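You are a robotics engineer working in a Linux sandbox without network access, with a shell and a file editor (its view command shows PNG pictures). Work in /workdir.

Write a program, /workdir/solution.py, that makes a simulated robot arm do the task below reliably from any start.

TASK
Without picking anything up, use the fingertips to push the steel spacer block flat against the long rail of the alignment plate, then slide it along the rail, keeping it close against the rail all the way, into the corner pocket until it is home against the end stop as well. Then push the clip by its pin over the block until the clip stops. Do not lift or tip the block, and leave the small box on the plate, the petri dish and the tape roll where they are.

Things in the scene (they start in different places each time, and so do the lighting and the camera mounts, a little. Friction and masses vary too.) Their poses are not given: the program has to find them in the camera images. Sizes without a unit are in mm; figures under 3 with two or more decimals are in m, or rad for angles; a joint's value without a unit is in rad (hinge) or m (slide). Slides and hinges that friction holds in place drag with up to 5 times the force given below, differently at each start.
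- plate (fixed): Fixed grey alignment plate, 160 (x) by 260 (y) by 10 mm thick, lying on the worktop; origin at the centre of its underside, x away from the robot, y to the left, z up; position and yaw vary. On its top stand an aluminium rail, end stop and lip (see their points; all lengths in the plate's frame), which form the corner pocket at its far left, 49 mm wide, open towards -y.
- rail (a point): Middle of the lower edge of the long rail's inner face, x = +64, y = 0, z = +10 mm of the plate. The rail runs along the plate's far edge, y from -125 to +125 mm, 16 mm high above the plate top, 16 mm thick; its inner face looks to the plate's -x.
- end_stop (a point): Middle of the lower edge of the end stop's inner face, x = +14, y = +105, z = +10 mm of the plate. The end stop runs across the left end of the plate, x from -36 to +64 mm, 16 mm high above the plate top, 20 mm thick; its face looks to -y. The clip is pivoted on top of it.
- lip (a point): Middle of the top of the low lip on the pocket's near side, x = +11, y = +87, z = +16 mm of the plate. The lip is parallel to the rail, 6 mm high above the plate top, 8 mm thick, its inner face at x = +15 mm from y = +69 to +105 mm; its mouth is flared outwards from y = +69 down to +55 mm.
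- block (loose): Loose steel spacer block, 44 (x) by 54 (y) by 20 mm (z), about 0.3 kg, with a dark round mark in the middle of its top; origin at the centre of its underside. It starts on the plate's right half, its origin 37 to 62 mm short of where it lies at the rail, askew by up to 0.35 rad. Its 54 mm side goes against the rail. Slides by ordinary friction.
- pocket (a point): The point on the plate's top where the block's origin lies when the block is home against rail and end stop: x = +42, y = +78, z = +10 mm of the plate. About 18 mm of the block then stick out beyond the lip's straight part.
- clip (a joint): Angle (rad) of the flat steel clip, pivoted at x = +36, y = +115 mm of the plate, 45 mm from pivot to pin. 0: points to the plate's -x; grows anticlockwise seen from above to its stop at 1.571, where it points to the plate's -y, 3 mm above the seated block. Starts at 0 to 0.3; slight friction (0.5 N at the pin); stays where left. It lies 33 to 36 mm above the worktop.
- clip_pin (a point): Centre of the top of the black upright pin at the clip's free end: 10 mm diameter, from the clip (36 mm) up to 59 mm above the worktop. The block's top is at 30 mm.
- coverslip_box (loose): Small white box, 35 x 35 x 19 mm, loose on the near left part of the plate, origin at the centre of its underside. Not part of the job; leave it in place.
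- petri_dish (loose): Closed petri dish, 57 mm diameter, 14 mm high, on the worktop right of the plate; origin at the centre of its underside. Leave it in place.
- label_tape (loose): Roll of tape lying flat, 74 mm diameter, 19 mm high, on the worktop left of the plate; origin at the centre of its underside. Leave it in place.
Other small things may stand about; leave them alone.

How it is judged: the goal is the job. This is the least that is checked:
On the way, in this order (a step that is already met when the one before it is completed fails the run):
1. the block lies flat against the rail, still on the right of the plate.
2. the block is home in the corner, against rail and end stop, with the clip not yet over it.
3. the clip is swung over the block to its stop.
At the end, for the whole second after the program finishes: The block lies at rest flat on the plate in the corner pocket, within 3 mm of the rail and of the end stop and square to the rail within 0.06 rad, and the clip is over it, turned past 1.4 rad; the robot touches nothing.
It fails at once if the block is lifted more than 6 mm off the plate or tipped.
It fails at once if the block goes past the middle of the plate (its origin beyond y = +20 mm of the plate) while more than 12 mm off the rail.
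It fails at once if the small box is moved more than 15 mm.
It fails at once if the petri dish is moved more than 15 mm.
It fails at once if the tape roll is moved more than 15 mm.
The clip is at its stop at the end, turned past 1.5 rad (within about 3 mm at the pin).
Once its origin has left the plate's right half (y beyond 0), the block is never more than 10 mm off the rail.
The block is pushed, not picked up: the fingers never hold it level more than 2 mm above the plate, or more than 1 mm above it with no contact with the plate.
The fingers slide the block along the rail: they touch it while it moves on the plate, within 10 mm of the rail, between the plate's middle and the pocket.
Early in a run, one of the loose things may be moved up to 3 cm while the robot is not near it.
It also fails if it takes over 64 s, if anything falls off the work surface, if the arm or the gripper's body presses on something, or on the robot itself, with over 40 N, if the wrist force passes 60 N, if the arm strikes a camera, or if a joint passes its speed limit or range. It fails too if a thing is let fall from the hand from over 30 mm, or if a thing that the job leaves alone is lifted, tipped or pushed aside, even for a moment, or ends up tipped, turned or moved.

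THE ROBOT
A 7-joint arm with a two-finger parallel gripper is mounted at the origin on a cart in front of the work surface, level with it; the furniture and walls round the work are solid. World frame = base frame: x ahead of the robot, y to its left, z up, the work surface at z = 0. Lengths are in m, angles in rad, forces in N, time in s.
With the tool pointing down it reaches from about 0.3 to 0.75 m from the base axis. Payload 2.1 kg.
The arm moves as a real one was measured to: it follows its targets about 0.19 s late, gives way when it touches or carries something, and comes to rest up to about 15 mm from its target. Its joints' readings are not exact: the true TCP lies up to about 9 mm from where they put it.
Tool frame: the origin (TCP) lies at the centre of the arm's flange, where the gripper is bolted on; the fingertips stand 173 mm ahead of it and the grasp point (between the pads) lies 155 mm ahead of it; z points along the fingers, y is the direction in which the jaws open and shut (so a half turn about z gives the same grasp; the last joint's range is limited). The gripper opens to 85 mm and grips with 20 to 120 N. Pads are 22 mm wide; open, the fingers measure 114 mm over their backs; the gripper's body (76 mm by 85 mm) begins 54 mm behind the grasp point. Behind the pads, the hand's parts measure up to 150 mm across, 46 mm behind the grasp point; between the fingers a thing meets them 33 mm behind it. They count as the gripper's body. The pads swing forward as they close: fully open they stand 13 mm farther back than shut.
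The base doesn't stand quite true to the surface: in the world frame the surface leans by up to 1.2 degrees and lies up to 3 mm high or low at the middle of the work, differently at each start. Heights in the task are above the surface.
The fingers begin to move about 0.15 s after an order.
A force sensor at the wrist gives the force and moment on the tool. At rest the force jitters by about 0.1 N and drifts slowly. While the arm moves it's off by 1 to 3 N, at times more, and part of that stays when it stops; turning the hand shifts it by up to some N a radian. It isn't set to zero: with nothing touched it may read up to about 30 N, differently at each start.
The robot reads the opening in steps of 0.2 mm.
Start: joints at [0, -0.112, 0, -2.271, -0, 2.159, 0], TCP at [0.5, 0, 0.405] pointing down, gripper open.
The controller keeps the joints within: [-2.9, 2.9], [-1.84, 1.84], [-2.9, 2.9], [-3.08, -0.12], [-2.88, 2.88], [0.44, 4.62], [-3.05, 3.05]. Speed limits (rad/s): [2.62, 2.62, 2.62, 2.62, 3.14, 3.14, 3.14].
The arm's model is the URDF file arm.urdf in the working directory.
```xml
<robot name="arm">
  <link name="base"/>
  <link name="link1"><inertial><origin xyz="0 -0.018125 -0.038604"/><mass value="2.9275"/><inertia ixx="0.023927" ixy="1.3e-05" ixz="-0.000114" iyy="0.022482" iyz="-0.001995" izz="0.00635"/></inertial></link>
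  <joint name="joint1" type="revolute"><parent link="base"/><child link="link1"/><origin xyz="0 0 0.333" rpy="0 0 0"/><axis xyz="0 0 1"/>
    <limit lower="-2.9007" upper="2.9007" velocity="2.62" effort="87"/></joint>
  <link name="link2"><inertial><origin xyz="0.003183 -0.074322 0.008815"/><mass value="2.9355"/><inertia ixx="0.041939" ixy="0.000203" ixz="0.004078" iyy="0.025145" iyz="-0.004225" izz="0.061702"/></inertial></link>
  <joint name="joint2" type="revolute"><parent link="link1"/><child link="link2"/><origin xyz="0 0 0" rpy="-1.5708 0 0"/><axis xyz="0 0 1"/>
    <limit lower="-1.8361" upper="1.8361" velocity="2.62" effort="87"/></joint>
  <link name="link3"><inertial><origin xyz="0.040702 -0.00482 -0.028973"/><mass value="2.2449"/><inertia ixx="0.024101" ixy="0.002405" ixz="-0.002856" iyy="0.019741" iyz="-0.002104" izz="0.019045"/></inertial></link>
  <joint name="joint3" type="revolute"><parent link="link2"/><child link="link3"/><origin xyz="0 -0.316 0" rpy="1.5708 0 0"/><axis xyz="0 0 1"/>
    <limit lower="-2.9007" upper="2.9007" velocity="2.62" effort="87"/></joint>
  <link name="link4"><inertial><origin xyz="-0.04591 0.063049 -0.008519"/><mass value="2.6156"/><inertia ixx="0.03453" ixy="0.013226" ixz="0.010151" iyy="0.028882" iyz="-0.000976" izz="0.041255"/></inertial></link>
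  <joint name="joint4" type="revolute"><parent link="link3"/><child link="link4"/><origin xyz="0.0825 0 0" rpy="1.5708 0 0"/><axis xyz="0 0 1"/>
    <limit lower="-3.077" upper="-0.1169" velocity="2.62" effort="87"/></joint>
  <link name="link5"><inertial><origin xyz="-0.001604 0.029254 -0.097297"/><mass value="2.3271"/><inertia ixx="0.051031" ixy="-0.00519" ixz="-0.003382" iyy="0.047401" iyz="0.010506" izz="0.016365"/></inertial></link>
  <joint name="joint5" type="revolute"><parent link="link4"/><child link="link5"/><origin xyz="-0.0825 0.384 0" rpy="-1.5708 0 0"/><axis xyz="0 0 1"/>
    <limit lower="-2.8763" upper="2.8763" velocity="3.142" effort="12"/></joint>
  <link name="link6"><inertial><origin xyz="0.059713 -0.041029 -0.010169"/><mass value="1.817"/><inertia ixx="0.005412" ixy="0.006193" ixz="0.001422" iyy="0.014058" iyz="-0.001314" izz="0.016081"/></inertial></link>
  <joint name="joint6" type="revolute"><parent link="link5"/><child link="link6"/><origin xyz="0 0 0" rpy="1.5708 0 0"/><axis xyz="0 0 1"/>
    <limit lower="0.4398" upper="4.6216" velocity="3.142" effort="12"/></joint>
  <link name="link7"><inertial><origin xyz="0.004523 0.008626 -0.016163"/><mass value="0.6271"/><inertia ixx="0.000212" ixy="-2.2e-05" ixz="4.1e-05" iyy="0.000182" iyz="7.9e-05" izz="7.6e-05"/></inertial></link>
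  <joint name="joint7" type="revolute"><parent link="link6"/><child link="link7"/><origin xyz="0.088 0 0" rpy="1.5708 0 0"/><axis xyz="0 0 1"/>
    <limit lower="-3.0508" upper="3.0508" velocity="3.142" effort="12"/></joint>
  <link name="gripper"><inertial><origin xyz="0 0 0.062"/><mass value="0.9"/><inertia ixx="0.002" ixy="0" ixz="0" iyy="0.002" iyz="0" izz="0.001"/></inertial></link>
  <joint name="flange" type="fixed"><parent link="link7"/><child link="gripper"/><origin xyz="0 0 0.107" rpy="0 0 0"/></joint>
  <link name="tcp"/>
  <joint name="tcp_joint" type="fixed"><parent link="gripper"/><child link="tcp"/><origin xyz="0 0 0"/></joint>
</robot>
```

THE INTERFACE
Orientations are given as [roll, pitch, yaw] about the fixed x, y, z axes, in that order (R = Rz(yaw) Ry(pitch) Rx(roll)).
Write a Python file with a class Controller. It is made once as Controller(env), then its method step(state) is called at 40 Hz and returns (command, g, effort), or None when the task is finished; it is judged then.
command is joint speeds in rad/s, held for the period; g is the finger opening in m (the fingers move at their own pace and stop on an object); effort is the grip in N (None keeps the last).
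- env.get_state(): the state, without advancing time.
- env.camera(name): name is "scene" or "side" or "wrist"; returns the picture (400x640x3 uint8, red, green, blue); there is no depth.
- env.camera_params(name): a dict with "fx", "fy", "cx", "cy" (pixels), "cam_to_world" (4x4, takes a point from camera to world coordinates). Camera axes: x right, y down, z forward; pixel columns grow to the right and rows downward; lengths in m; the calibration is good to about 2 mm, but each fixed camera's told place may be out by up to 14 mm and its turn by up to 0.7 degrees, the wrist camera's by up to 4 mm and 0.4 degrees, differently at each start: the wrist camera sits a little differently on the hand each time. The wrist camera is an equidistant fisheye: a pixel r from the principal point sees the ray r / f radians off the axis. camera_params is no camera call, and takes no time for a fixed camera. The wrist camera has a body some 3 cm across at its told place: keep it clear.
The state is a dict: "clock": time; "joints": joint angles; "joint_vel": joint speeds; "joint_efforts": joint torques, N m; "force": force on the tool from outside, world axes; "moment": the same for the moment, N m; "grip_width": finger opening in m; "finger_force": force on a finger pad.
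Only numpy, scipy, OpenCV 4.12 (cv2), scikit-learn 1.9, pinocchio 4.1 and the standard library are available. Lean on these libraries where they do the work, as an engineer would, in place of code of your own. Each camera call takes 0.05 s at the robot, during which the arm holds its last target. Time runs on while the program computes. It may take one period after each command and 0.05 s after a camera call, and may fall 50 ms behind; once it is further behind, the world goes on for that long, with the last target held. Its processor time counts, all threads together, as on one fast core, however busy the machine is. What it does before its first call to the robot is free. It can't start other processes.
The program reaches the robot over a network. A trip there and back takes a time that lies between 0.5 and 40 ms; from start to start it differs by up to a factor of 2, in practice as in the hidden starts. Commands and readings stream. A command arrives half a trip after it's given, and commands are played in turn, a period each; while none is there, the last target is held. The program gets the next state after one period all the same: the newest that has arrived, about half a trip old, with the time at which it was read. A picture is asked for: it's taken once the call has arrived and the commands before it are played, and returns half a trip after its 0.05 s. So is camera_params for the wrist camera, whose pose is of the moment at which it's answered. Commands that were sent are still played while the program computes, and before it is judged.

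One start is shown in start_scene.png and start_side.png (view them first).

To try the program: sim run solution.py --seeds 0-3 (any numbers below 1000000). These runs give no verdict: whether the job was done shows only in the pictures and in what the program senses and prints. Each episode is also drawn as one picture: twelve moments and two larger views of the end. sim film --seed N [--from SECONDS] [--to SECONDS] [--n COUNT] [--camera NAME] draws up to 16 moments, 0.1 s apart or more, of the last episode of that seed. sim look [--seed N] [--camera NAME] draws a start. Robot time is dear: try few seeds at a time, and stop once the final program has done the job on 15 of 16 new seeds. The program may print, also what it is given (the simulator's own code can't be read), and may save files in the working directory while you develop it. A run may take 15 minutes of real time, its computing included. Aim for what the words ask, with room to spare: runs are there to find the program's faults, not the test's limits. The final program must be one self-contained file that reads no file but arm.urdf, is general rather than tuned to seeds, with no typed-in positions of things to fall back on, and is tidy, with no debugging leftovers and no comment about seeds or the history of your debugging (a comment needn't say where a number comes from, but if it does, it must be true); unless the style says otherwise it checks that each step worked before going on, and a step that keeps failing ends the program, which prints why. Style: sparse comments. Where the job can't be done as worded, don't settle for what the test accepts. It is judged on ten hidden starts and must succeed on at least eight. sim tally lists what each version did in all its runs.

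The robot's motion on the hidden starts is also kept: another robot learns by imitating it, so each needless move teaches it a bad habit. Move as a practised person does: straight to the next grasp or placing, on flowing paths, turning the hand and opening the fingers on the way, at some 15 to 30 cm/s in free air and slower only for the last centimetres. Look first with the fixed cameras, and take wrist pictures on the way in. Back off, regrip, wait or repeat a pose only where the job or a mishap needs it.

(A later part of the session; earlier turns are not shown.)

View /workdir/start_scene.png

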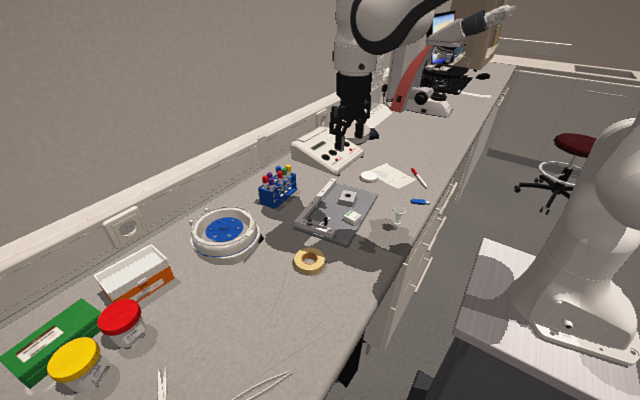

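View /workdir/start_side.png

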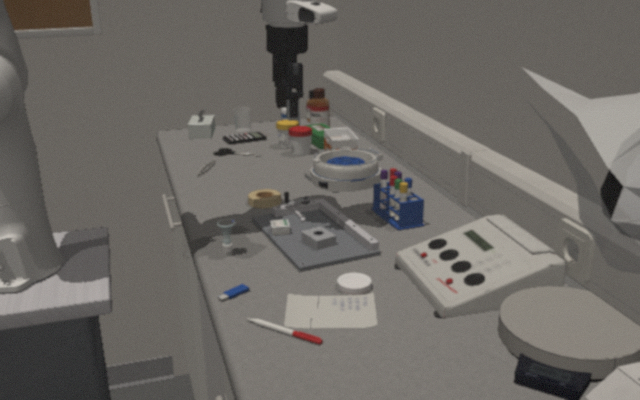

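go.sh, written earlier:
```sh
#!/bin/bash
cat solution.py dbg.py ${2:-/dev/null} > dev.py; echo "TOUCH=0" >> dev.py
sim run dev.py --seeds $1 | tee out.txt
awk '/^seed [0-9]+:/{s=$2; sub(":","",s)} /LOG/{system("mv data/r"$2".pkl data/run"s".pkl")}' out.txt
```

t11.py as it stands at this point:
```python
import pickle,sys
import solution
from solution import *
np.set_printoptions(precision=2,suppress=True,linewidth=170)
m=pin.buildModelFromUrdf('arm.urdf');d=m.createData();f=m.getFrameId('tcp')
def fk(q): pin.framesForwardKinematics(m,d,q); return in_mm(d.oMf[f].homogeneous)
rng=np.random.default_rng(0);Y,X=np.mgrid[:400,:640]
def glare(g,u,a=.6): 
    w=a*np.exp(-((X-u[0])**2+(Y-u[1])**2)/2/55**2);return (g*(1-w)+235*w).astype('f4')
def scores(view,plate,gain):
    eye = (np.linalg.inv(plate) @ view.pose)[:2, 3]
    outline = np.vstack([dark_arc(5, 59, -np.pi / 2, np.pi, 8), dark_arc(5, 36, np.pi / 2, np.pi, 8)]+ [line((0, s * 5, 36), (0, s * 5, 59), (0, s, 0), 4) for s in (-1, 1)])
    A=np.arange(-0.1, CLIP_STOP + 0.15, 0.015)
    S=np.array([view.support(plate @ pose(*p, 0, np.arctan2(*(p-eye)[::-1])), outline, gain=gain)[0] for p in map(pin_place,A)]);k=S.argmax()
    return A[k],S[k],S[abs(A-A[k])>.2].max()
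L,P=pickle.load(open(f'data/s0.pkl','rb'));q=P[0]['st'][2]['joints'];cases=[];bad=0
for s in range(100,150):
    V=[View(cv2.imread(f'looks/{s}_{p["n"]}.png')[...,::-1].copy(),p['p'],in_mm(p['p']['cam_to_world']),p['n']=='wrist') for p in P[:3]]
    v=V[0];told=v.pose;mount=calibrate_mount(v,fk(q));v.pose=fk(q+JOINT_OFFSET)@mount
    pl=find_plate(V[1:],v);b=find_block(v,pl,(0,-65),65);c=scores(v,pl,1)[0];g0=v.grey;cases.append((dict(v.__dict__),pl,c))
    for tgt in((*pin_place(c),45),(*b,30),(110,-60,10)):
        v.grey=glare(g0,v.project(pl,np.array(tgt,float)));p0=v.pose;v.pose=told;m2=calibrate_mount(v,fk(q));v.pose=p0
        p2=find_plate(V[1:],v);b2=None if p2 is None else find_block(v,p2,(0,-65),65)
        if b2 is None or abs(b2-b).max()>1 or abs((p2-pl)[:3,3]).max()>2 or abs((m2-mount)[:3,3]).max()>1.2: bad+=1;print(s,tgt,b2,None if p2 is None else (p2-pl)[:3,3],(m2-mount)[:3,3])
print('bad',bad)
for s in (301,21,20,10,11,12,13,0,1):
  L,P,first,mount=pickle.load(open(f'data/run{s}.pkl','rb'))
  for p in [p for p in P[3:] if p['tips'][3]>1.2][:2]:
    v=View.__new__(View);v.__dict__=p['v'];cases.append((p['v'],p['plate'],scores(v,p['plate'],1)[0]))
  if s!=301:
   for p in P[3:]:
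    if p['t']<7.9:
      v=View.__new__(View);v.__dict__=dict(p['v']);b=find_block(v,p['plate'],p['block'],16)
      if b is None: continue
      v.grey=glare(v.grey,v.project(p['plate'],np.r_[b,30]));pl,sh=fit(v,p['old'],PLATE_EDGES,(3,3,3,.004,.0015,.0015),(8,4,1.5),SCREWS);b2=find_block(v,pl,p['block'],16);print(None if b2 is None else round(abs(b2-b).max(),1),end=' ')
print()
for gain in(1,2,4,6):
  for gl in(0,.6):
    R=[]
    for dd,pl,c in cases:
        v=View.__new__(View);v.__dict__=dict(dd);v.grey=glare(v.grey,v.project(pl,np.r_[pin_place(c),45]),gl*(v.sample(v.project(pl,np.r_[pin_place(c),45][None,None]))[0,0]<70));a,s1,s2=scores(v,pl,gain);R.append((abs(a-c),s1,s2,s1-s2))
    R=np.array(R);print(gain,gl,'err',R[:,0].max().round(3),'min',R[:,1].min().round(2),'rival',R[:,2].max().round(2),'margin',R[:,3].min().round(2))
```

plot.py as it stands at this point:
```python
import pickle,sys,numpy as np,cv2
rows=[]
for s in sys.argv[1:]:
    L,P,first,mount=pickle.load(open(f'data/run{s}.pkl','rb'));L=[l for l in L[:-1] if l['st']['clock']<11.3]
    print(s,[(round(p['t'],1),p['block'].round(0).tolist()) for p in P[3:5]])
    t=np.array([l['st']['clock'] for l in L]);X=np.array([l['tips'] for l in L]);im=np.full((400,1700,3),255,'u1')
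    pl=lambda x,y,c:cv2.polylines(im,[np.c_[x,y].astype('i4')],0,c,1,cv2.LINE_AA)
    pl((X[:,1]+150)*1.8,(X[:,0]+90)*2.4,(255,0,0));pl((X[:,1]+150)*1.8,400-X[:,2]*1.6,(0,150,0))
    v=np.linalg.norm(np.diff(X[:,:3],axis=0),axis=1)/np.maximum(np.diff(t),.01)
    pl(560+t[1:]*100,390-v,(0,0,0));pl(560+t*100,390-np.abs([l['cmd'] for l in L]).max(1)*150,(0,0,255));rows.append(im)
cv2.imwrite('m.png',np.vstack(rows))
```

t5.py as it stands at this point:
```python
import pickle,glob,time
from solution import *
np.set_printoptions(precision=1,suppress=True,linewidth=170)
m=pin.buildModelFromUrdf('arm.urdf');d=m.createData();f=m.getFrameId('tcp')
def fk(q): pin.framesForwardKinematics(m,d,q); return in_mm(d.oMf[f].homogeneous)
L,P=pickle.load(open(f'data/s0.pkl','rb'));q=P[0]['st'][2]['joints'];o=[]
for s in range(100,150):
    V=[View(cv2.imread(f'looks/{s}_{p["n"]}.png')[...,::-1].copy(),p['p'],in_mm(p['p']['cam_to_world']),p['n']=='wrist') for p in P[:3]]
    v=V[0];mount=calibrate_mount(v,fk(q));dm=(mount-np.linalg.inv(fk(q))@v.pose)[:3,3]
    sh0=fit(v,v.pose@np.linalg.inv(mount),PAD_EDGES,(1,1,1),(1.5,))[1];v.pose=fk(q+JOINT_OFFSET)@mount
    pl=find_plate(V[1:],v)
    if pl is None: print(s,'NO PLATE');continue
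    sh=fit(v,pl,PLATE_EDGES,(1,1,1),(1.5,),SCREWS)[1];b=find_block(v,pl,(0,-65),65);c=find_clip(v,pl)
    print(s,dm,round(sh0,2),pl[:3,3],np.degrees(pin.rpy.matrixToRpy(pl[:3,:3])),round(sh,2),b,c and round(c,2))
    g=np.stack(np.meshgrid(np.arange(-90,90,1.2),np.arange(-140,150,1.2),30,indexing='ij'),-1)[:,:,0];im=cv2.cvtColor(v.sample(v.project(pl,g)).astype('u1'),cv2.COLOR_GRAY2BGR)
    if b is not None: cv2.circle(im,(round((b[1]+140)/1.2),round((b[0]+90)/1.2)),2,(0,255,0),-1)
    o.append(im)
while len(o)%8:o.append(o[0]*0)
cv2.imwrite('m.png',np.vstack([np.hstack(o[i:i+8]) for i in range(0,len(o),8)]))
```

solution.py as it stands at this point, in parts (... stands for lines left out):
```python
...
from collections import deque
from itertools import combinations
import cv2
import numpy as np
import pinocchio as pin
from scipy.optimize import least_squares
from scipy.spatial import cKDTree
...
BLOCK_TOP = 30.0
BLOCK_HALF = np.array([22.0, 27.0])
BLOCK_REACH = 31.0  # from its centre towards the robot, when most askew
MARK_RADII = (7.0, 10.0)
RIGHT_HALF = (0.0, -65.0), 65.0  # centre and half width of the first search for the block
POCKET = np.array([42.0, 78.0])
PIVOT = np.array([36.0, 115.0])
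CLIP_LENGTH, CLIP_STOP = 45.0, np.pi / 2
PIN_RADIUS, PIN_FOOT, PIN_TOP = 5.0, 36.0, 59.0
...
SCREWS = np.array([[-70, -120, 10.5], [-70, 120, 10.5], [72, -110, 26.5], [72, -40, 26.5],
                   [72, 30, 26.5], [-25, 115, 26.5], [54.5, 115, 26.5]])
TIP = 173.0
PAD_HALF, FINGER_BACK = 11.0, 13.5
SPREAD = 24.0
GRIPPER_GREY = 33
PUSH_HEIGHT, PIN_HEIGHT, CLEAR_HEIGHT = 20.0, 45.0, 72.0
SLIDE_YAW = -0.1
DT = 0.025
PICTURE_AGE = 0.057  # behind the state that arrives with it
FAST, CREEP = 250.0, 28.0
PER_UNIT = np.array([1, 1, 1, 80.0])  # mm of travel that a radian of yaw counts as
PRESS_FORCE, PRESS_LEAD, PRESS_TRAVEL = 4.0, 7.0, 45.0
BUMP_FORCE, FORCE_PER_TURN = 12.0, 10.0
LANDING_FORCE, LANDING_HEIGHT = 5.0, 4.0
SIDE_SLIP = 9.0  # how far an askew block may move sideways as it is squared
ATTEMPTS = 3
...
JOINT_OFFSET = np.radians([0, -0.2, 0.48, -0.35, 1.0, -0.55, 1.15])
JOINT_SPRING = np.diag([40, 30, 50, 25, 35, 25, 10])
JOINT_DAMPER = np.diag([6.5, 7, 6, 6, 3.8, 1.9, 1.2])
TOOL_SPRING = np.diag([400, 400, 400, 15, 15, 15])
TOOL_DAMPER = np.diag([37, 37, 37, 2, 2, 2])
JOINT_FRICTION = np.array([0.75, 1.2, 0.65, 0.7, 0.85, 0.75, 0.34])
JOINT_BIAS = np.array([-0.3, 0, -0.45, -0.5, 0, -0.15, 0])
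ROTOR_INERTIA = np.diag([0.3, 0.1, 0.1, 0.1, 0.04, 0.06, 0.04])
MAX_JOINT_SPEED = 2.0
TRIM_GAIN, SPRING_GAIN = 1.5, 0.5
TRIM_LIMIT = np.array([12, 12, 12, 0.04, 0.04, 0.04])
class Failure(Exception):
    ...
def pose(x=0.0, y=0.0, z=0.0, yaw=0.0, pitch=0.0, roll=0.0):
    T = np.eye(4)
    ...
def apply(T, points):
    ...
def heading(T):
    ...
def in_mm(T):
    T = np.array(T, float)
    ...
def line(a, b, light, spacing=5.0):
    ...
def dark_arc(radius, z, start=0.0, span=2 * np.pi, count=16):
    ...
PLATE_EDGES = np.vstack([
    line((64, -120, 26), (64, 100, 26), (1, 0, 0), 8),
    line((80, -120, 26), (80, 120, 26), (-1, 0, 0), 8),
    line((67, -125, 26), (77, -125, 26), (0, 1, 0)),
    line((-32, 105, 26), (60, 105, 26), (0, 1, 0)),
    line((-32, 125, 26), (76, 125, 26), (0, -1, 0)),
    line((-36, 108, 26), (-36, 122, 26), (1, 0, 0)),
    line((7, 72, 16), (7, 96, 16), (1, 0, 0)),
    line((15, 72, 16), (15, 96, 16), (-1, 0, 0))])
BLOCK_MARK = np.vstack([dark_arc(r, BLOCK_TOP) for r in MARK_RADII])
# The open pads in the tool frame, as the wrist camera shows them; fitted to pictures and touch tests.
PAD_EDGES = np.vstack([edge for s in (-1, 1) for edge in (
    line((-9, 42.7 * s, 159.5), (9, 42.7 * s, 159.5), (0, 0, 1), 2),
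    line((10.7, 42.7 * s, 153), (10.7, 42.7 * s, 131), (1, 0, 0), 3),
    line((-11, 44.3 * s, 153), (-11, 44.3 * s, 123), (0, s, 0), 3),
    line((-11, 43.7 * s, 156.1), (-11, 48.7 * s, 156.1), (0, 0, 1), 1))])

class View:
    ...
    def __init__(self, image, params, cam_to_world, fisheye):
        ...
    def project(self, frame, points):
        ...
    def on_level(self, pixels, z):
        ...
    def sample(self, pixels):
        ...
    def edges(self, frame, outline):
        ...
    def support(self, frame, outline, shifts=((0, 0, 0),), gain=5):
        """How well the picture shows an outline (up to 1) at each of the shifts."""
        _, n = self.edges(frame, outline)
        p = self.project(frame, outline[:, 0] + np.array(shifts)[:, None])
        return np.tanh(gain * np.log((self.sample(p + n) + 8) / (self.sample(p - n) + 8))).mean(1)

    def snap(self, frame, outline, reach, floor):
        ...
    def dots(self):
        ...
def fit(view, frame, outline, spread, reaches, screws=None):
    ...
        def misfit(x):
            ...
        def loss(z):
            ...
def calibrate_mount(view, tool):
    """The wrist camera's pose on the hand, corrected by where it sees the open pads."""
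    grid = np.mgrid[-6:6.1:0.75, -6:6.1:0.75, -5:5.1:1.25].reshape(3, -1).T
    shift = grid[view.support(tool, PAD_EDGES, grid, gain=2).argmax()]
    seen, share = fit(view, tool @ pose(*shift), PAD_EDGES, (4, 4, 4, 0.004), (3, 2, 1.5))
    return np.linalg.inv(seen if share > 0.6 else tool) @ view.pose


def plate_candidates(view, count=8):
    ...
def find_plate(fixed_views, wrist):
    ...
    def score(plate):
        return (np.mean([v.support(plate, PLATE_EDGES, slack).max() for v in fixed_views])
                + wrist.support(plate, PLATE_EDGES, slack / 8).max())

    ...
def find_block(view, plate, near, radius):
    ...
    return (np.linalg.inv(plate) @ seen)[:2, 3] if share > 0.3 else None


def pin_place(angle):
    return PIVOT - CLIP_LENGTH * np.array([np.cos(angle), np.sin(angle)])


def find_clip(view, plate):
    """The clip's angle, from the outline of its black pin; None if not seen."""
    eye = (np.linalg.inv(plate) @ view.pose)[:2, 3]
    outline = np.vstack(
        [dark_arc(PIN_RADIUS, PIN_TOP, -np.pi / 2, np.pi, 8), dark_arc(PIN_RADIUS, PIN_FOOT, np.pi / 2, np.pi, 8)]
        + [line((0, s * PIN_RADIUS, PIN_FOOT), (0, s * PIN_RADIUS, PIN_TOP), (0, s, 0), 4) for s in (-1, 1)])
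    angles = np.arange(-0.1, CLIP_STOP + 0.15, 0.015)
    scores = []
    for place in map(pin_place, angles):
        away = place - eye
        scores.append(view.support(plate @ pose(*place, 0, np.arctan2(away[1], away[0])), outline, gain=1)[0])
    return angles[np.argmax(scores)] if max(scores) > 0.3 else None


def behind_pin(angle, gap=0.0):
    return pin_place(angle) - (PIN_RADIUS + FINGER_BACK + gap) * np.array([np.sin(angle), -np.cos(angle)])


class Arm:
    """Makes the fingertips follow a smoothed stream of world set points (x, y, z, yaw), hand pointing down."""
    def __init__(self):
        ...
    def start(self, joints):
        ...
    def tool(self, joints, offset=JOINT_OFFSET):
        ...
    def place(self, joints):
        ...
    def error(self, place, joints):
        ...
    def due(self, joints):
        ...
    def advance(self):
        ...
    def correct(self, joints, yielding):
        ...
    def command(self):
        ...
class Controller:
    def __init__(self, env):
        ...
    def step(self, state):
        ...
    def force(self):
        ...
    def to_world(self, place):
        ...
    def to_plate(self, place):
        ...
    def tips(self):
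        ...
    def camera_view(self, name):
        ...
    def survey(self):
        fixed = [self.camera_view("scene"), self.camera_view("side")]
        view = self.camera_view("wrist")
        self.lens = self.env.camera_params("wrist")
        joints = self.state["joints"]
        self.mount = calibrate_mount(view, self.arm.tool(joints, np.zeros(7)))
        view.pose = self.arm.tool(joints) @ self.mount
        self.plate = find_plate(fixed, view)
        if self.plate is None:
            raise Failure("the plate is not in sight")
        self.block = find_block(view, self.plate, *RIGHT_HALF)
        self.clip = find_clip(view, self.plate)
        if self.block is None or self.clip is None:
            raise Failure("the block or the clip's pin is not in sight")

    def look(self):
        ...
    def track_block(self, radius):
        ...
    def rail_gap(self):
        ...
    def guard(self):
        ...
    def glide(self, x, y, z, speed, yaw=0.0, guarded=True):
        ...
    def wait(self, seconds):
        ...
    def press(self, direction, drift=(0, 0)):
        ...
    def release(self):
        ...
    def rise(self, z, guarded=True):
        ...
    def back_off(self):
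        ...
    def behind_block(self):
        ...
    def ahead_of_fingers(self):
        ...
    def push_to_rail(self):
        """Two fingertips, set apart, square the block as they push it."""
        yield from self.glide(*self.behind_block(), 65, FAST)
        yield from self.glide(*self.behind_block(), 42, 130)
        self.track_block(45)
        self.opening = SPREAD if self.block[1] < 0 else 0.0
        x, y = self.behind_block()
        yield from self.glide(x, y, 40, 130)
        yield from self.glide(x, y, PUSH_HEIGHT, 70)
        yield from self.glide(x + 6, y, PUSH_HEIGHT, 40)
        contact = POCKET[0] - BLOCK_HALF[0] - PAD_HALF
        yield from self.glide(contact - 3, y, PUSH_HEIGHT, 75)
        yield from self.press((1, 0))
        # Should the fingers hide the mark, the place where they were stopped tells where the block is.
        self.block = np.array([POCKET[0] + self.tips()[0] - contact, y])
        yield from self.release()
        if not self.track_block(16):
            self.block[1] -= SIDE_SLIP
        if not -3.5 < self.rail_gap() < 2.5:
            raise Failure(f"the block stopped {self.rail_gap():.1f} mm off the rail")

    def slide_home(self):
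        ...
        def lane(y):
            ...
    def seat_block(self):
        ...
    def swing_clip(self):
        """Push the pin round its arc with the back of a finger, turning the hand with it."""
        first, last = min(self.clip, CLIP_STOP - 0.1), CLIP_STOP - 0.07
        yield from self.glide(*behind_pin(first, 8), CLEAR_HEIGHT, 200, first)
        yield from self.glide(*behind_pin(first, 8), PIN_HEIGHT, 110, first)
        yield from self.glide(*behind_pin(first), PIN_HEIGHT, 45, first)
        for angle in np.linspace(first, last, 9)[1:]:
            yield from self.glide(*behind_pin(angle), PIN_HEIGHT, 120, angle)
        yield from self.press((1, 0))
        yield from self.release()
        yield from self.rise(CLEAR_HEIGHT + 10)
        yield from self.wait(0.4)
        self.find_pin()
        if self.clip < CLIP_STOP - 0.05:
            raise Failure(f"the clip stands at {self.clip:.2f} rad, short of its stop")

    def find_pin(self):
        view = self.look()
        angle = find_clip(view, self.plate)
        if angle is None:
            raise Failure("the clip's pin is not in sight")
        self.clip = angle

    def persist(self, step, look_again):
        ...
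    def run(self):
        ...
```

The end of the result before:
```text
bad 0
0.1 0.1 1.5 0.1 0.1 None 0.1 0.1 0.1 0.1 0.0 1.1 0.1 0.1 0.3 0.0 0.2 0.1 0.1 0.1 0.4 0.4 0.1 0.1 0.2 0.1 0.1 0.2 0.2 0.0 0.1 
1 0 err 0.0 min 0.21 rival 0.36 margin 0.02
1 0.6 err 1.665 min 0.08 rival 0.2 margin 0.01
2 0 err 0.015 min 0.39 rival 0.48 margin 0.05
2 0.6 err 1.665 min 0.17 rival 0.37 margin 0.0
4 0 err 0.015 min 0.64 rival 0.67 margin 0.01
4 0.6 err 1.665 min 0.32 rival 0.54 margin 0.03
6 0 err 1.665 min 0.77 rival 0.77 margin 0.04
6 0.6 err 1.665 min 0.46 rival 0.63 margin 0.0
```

```bash
cd /workdir; python3 - <<'E'
s=open('t11.py').read()
a=s.index("    outline = np");b=s.index("    return A[k]")
s=s[:a]+'''    parts=[dark_arc(5, 59, -np.pi / 2, np.pi, 8), dark_arc(5, 36, np.pi / 2, np.pi, 8)]+ [line((0, s * 5, 36), (0, s * 5, 59), (0, s, 0), 4) for s in (-1, 1)]
    A=np.arange(-0.1, CLIP_STOP + 0.15, 0.015)
    S=np.array([[view.support(plate @ pose(*p, 0, np.arctan2(*(p-eye)[::-1])), o, gain=gain)[0] for o in parts] for p in map(pin_place,A)])
    S=np.sort(S,1)@W;k=S.argmax()
'''+s[b:]
s=s.replace("L,P=pickle.load(open(f'data/s0","W=np.ones(4)/4\nL,P=pickle.load(open(f'data/s0",1).replace("for tgt in((*pin_place(c),45),(*b,30),(110,-60,10)):","for tgt in():")
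s=s.replace("for gain in(1,2,4,6):","for W,gain in[(np.array(w)/sum(w),g) for w in((1,1,1,1),(1,1,0,0),(2,1,1,0),(1,0,0,0)) for g in(3,6)]:").replace("print(gain,gl,","print(W,gain,gl,np.argmax(R[:,0]),np.argmax(R[:,2]),")
open('t11.py','w').write(s)
E
python3 t11.py
```

```text
bad 0
0.1 0.1 1.5 0.1 0.1 None 0.1 0.1 0.1 0.1 0.0 1.1 0.1 0.1 0.3 0.0 0.2 0.1 0.1 0.1 0.4 0.4 0.1 0.1 0.2 0.1 0.1 0.2 0.2 0.0 0.1 
[0.25 0.25 0.25 0.25] 3 0 23 56 err 0.015 min 0.54 rival 0.6 margin 0.04
[0.25 0.25 0.25 0.25] 3 0.6 51 56 err 1.665 min 0.25 rival 0.47 margin 0.0
[0.25 0.25 0.25 0.25] 6 0 51 56 err 1.665 min 0.77 rival 0.78 margin 0.03
[0.25 0.25 0.25 0.25] 6 0.6 51 56 err 1.665 min 0.46 rival 0.64 margin 0.0
[0.5 0.5 0.  0. ] 3 0 51 56 err 1.665 min 0.42 rival 0.47 margin 0.03
[0.5 0.5 0.  0. ] 3 0.6 51 56 err 1.665 min 0.21 rival 0.31 margin 0.01
[0.5 0.5 0.  0. ] 6 0 51 56 err 1.665 min 0.64 rival 0.67 margin 0.12
[0.5 0.5 0.  0. ] 6 0.6 51 56 err 1.665 min 0.38 rival 0.48 margin 0.09
[0.5  0.25 0.25 0.  ] 3 0 51 54 err 1.665 min 0.46 rival 0.5 margin 0.0
[0.5  0.25 0.25 0.  ] 3 0.6 51 56 err 1.665 min 0.22 rival 0.35 margin 0.0
[0.5  0.25 0.25 0.  ] 6 0 51 56 err 1.665 min 0.69 rival 0.67 margin 0.1
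[0.5  0.25 0.25 0.  ] 6 0.6 51 56 err 1.665 min 0.42 rival 0.51 margin 0.1
[1. 0. 0. 0.] 3 0 51 56 err 1.665 min 0.38 rival 0.43 margin 0.05
[1. 0. 0. 0.] 3 0.6 51 56 err 1.665 min 0.17 rival 0.28 margin 0.01
[1. 0. 0. 0.] 6 0 51 56 err 1.665 min 0.49 rival 0.62 margin 0.15
[1. 0. 0. 0.] 6 0.6 51 56 err 1.665 min 0.32 rival 0.46 margin 0.05
```

```bash
cd /workdir; python3 - <<'E'
s=open('solution.py').read()
def rep(a,b):
    global s
    assert s.count(a)==1,(a,s.count(a))
    s=s.replace(a,b)
a=s.index("def find_clip");b=s.index("def behind_pin")
s=s[:a]+'''def find_clip(view, plate, expected):
    """The clip's angle, from its dark pin, whose outline must show on all four sides; None if not seen."""
    eye = (np.linalg.inv(plate) @ view.pose)[:2, 3]
    angles = np.arange(-0.1, CLIP_STOP + 0.15, 0.015)
    scores = []
    for place in map(pin_place, angles):
        away = place - eye
        sides = view.support(plate @ pose(*place, 0, np.arctan2(away[1], away[0])), PIN_OUTLINE, gain=6)
        scores.append(np.sort(sides.reshape(4, -1).mean(1))[:2].mean())
    best = np.argmax(scores + 0.15 * (np.abs(angles - expected) < 0.25))
    return angles[best] if scores[best] > 0.3 else None


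'''+s[b:]
rep("# The open pads","""PIN_OUTLINE = np.vstack(
    [dark_arc(PIN_RADIUS, PIN_TOP, -np.pi / 2, np.pi, 8), dark_arc(PIN_RADIUS, PIN_FOOT, np.pi / 2, np.pi, 8)]
    + [line((0, s * PIN_RADIUS, PIN_FOOT), (0, s * PIN_RADIUS, PIN_TOP), (0, s, 0), 3.5) for s in (-1, 1)])
# The open pads""")
rep("+ 8))).mean(1)","+ 8)))")
rep("How well the picture shows an outline (up to 1) at each of the shifts.","How well the picture shows each sample of an outline (up to 1) at each of the shifts.")
rep("gain=2).argmax()","gain=2).mean(1).argmax()")
rep("PLATE_EDGES, slack).max()","PLATE_EDGES, slack).mean(1).max()")
rep("slack / 8).max()","slack / 8).mean(1).max()")
rep("self.clip = find_clip(view, self.plate)","self.clip = find_clip(view, self.plate, expected=0.15)")
rep("angle = find_clip(view, self.plate)","angle = find_clip(view, self.plate, self.clip)")
rep('''        yield from self.press((1, 0))
        yield from self.release()
        yield from self.rise(CLEAR''','''        yield from self.press((1, 0))
        self.clip = CLIP_STOP
        yield from self.release()
        yield from self.rise(CLEAR''')
open('solution.py','w').write(s)
E
sed -i 's/find_clip(v,pl)/find_clip(v,pl,.15)/' t5.py; python3 t5.py > t5c.txt; grep -i no t5c.txt; paste <(awk '{print $NF}' t5b.txt) <(awk '{print $NF}' t5c.txt) | awk '{d=$1-$2;if(d<0)d=-d;if(d>m)m=d}END{print NR,m}'
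python3 - <<'E'
import pickle
from solution import *
Y,X=np.mgrid[:400,:640]
for s in (301,21,20,10,11,12,13,0,1):
  L,P,first,mount=pickle.load(open(f'data/run{s}.pkl','rb'))
  for p in [p for p in P[3:] if p['tips'][3]>1.2][:2]:
    v=View.__new__(View);v.__dict__=p['v'];a=find_clip(v,p['plate'],CLIP_STOP)
    u=v.project(p['plate'],np.array([36,70,45.]));w=.6*(s!=301)*np.exp(-((X-u[0])**2+(Y-u[1])**2)/2/55**2);v.grey=(v.grey*(1-w)+235*w).astype('f4')
    print(s,a,find_clip(v,p['plate'],CLIP_STOP))
E
sim run solution.py --seeds 400-407
```

```text
50 0.02
301 1.565 1.565
301 1.565 1.565
21 1.5799999999999998 1.565
20 1.3549999999999998 1.3549999999999998
20 1.3549999999999998 1.3549999999999998
10 1.565 1.565
11 1.565 1.565
12 1.565 1.565
13 1.565 1.565
0 1.565 1.565
1 1.565 1.565
seed 400: ran (12.22 s, 0.12 s of it while the program computed)
  peaks (forces smoothed over 0.04 s; joint_speed as a share of its limit): {'wrist_N': 7.67, 'joint_speed': 0.4}
  printed:
    Done: block -0.3 mm off the rail, -0.1 mm off the stop; clip at 1.56 rad
seed 401: ran (12.06 s, 0.3 s of it while the program computed)
  peaks (forces smoothed over 0.04 s; joint_speed as a share of its limit): {'wrist_N': 7.13, 'joint_speed': 0.44}
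  printed:
    Done: block -0.4 mm off the rail, -0.0 mm off the stop; clip at 1.56 rad
seed 402: ran (12.11 s, 0.23 s of it while the program computed)
  peaks (forces smoothed over 0.04 s; joint_speed as a share of its limit): {'wrist_N': 7.83, 'joint_speed': 0.43}
  printed:
    Done: block -0.3 mm off the rail, -0.2 mm off the stop; clip at 1.56 rad
seed 403: ran (12.17 s, 0.12 s of it while the program computed)
  peaks (forces smoothed over 0.04 s; joint_speed as a share of its limit): {'wrist_N': 7.72, 'joint_speed': 0.43}
  printed:
    Done: block -0.3 mm off the rail, -0.1 mm off the stop; clip at 1.56 rad
seed 404: ran (12.26 s, 0.26 s of it while the program computed)
  peaks (forces smoothed over 0.04 s; joint_speed as a share of its limit): {'wrist_N': 7.18, 'joint_speed': 0.47}
  printed:
    Done: block -0.4 mm off the rail, -0.2 mm off the stop; clip at 1.56 rad
seed 405: ran (12.37 s, 0.17 s of it while the program computed)
  peaks (forces smoothed over 0.04 s; joint_speed as a share of its limit): {'wrist_N': 7.46, 'joint_speed': 0.42}
  printed:
    Done: block -0.2 mm off the rail, -0.6 mm off the stop; clip at 1.56 rad
seed 406: ran (11.97 s, 0.35 s of it while the program computed)
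  peaks (forces smoothed over 0.04 s; joint_speed as a share of its limit): {'wrist_N': 6.98, 'joint_speed': 0.47}
  printed:
    Done: block -0.3 mm off the rail, 0.6 mm off the stop; clip at 1.56 rad
seed 407: ran (12.77 s, 0.36 s of it while the program computed)
  peaks (forces smoothed over 0.04 s; joint_speed as a share of its limit): {'wrist_N': 7.44, 'joint_speed': 0.41}
  printed:
    Done: block -0.3 mm off the rail, -0.2 mm off the stop; clip at 1.56 rad
seed 400 drawn, picture: /workdir/pics/film_36_400.png
seed 401 drawn, picture: /workdir/pics/film_36_401.png
seed 402 drawn, picture: /workdir/pics/film_36_402.png
seed 403 drawn, picture: /workdir/pics/film_36_403.png
seed 404 drawn, picture: /workdir/pics/film_36_404.png
seed 405 drawn, picture: /workdir/pics/film_36_405.png
seed 406 drawn, picture: /workdir/pics/film_36_406.png
seed 407 drawn, picture: /workdir/pics/film_36_407.png
8 run
```

```bash
cd /workdir; sim run solution.py --seeds 408-415 | tee out2.txt | grep -v drawn; python3 - <<'E'
import cv2,glob,numpy as np
o=[]
for s in range(400,416):
    im=cv2.imread(sorted(glob.glob(f'pics/film_*_{s}.png'))[-1]);c=im[675:,:600][20:330,100:500].copy();cv2.putText(c,str(s),(5,25),0,.8,(0,255,255),2);o.append(cv2.resize(c,None,fx=1.2,fy=1.2))
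cv2.imwrite('m.png',np.vstack([np.hstack(o[i:i+4]) for i in range(0,16,4)]))
o=[]
for s in range(400,416):
    im=cv2.imread(sorted(glob.glob(f'pics/film_*_{s}.png'))[-1]);a=im[60:170,90:210];b=im[510:620,990:1110];o.append(cv2.resize(np.hstack([a,b]),None,fx=2,fy=2,interpolation=cv2.INTER_CUBIC))
cv2.imwrite('m2.png',np.vstack([np.hstack(o[i:i+4]) for i in range(0,16,4)]))
E
sim tally | tail -8
```

View /workdir/m.png

View /workdir/m2.png

```text
seed 408: ran (12.13 s, 0.26 s of it while the program computed)
  peaks (forces smoothed over 0.04 s; joint_speed as a share of its limit): {'wrist_N': 7.6, 'joint_speed': 0.41}
  printed:
    Done: block -0.4 mm off the rail, 0.1 mm off the stop; clip at 1.56 rad
seed 409: ran (12.74 s, 0.27 s of it while the program computed)
  peaks (forces smoothed over 0.04 s; joint_speed as a share of its limit): {'wrist_N': 6.75, 'joint_speed': 0.41}
  printed:
    Done: block -0.4 mm off the rail, -0.0 mm off the stop; clip at 1.56 rad
seed 410: ran (11.92 s, 0.21 s of it while the program computed)
  peaks (forces smoothed over 0.04 s; joint_speed as a share of its limit): {'wrist_N': 7.77, 'joint_speed': 0.42}
  printed:
    Done: block -0.3 mm off the rail, -0.1 mm off the stop; clip at 1.56 rad
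seed 411: ran (12.0 s, 0.18 s of it while the program computed)
  peaks (forces smoothed over 0.04 s; joint_speed as a share of its limit): {'wrist_N': 7.46, 'joint_speed': 0.44}
  printed:
    Done: block -0.3 mm off the rail, -0.1 mm off the stop; clip at 1.56 rad
seed 412: ran (11.68 s, 0.25 s of it while the program computed)
  peaks (forces smoothed over 0.04 s; joint_speed as a share of its limit): {'wrist_N': 7.26, 'joint_speed': 0.45}
  printed:
    Done: block -0.4 mm off the rail, 0.1 mm off the stop; clip at 1.56 rad
seed 413: ran (11.76 s, 0.28 s of it while the program computed)
  peaks (forces smoothed over 0.04 s; joint_speed as a share of its limit): {'wrist_N': 7.54, 'joint_speed': 0.46}
  printed:
    Done: block -0.3 mm off the rail, -0.1 mm off the stop; clip at 1.55 rad
seed 414: ran (11.79 s, 0.18 s of it while the program computed)
  peaks (forces smoothed over 0.04 s; joint_speed as a share of its limit): {'wrist_N': 7.9, 'joint_speed': 0.46}
  printed:
    Done: block -0.3 mm off the rail, -0.1 mm off the stop; clip at 1.56 rad
seed 415: ran (11.83 s, 0.2 s of it while the program computed)
  peaks (forces smoothed over 0.04 s; joint_speed as a share of its limit): {'wrist_N': 7.42, 'joint_speed': 0.46}
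  printed:
    Done: block -0.3 mm off the rail, 0.0 mm off the stop; clip at 1.56 rad
8 run
version 5, dev.py: 2 runs, on seeds 0-1; peak wrist force 8 N, highest fall 0 mm, largest shift of a thing to be left alone 0 mm
version 6, dev.py: 4 runs, on seeds 10-13; peak wrist force 8 N, highest fall 0 mm, largest shift of a thing to be left alone 0 mm
version 7, dev.py: 1 runs, on seeds 20; peak wrist force 7 N, highest fall 0 mm, largest shift of a thing to be left alone 0 mm
version 8, dev.py: 1 runs, on seeds 21; peak wrist force 24 N, highest fall 0 mm, largest shift of a thing to be left alone 0 mm
version 9, dev.py: 1 runs, on seeds 21; peak wrist force 22 N, highest fall 0 mm, largest shift of a thing to be left alone 0 mm
version 10, solution.py: 8 runs, on seeds 300-307; peak wrist force 8 N, highest fall 0 mm, largest shift of a thing to be left alone 0 mm
version 11, dev.py: 1 runs, on seeds 301; peak wrist force 7 N, highest fall 0 mm, largest shift of a thing to be left alone 0 mm
version 12, solution.py as it stands: 16 runs, on seeds 400-415; peak wrist force 8 N, highest fall 0 mm, largest shift of a thing to be left alone 0 mm
```

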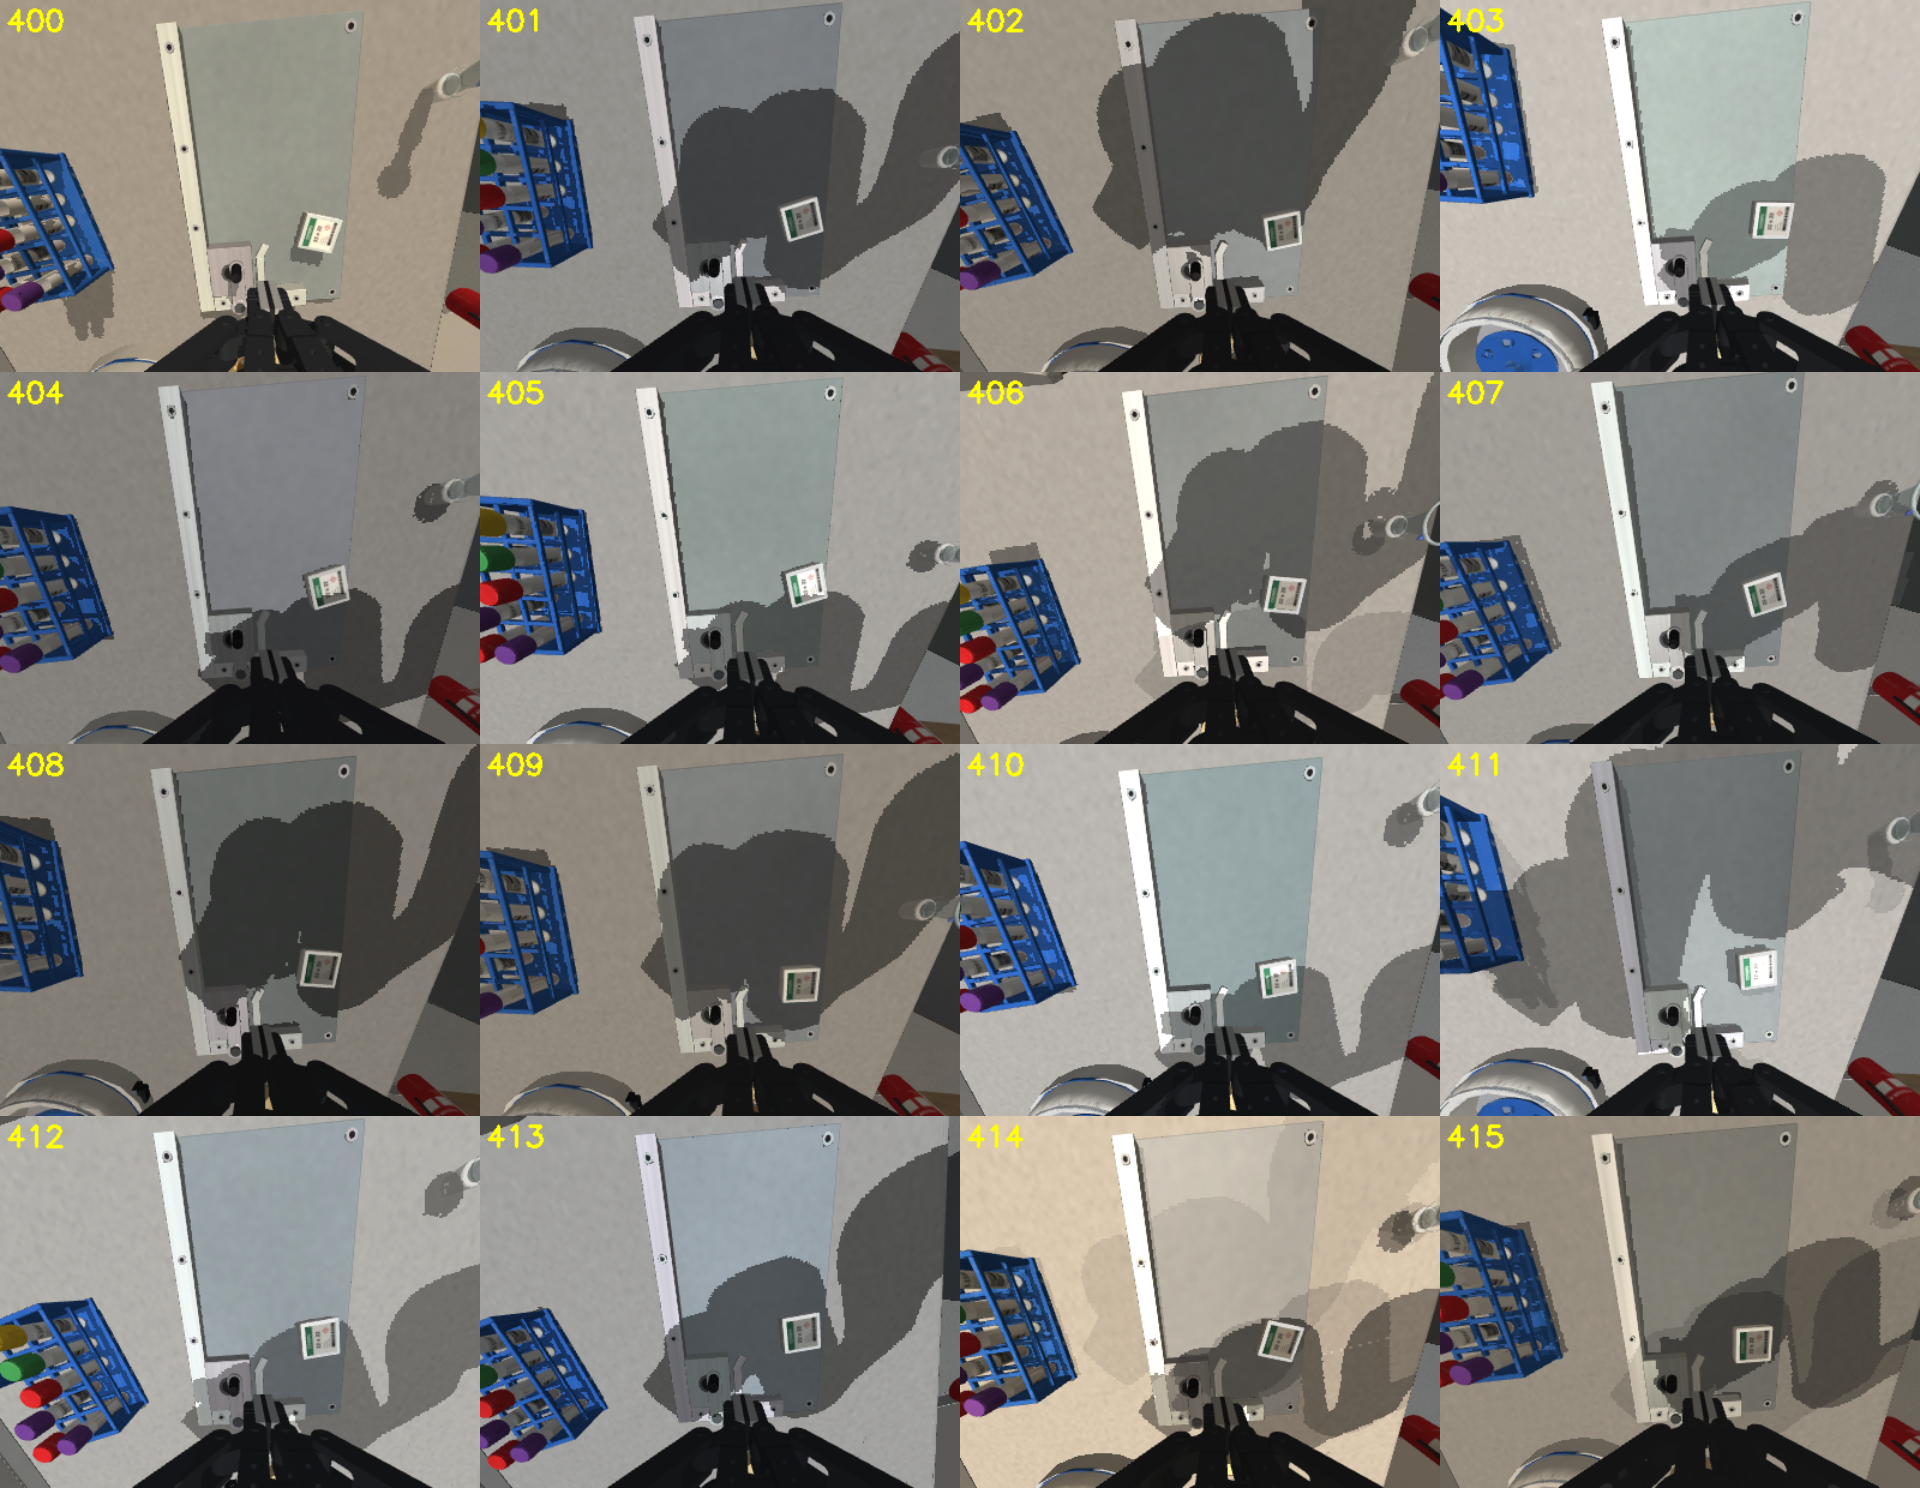

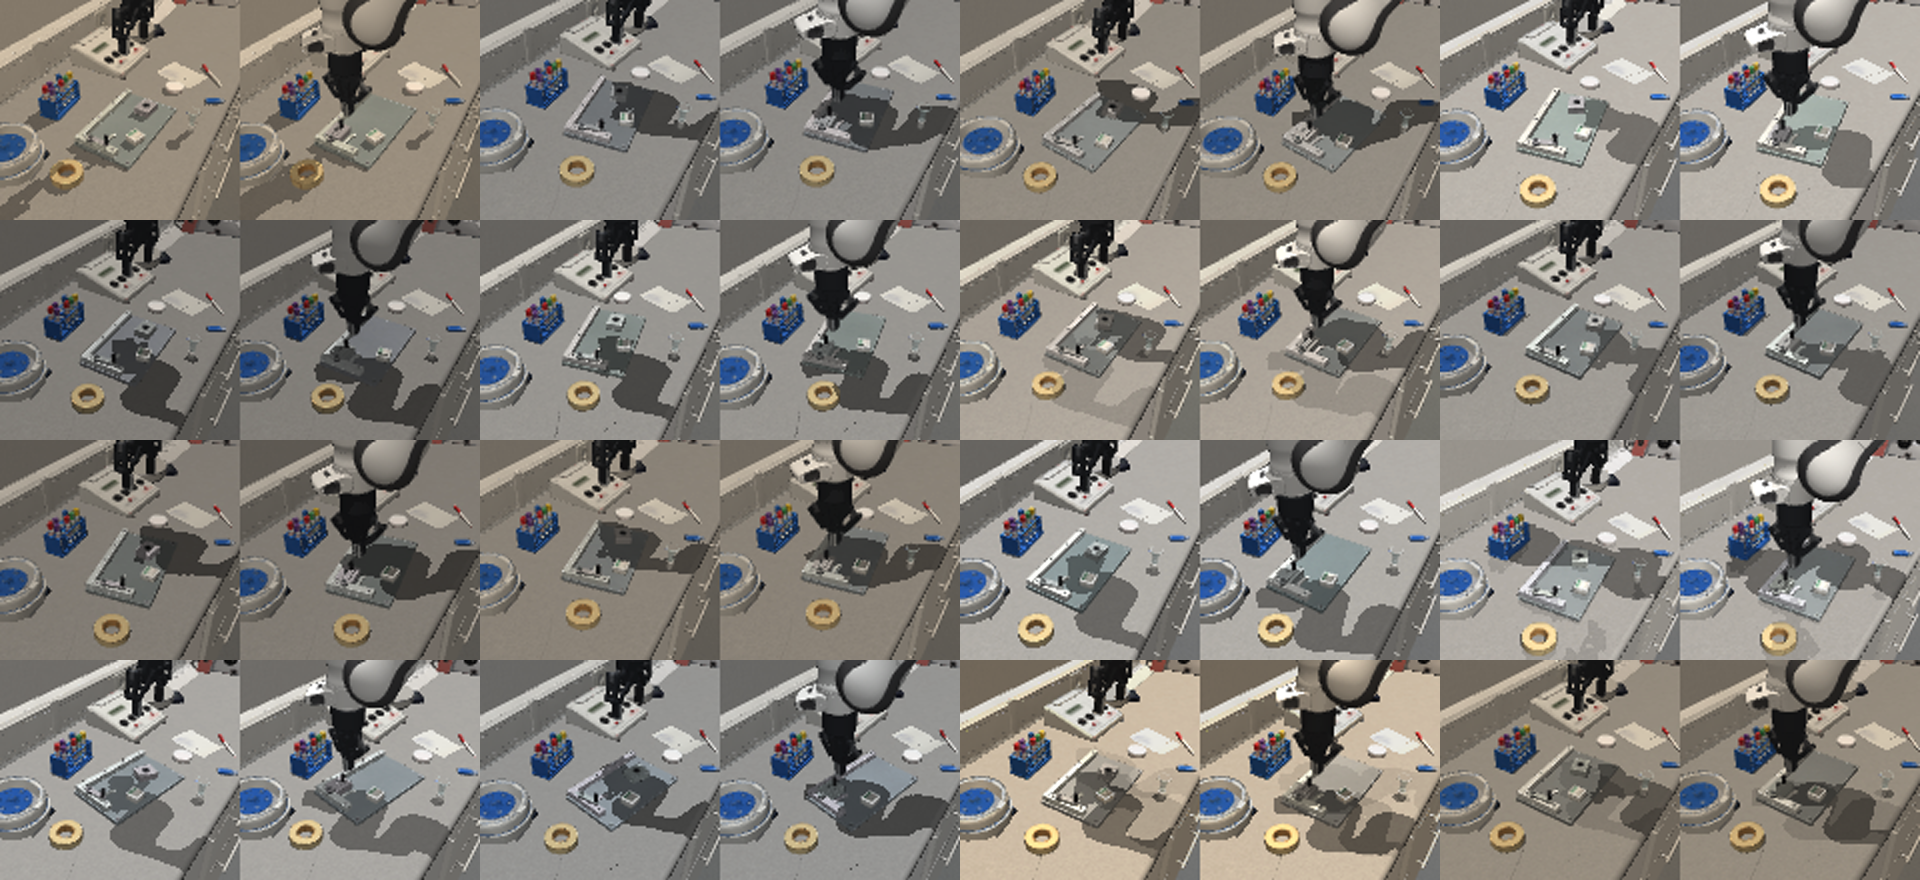

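```bash
cd /workdir; grep -nE "print|open\(|seed|dbg|#" solution.py; mkdir -p dev; mv an*.py t[0-9]*.py t5*.txt out*.txt vis.py ctl.py dbg.py dev.py fault*.py go.sh idn.py loc.py off.py pl.py plot.py probe.py sh.py prof m.png m2.png data looks dev/; rm -rf __pycache__; ls; sim tally | tail -1
```

```text
18:BLOCK_REACH = 31.0  # from its centre towards the robot, when most askew
20:RIGHT_HALF = (0.0, -65.0), 65.0  # centre and half width of the first search for the block
25:# Screw heads on the plate, rail and end stop, measured in pictures.
37:PICTURE_AGE = 0.057  # behind the state that arrives with it
39:PER_UNIT = np.array([1, 1, 1, 80.0])  # mm of travel that a radian of yaw counts as
43:SIDE_SLIP = 9.0  # how far an askew block may move sideways as it is squared
46:# The arm's reading errors and response (SI units), estimated from wrist pictures and logged motion.
85:# An outline holds, for each edge sample: its point, a point along the edge, a point on its light side.
114:# The open pads in the tool frame, as the wrist camera shows them; fitted to pictures and touch tests.
403:        # A picture holds the target for a moment. The plan makes that time up, so that the hand flows on.
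418:    # Sensing
474:    # Moving
537:    # The job
559:        # Should the fingers hide the mark, the place where they were stopped tells where the block is.
636:                print(f"{step.__name__}, attempt {attempt}: {reason}")
645:            yield  # the plan's clock starts with the first state after the survey
650:            print(f"Done: block {rail:.1f} mm off the rail, {stop:.1f} mm off the stop; clip at {self.clip:.2f} rad")
652:            print("Stopped:", reason)
arm.urdf
dev
pics
solution.py
start_scene.png
start_side.png
version 12, solution.py as it stands: 16 runs, on seeds 400-415; peak wrist force 8 N, highest fall 0 mm, largest shift of a thing to be left alone 0 mm
```

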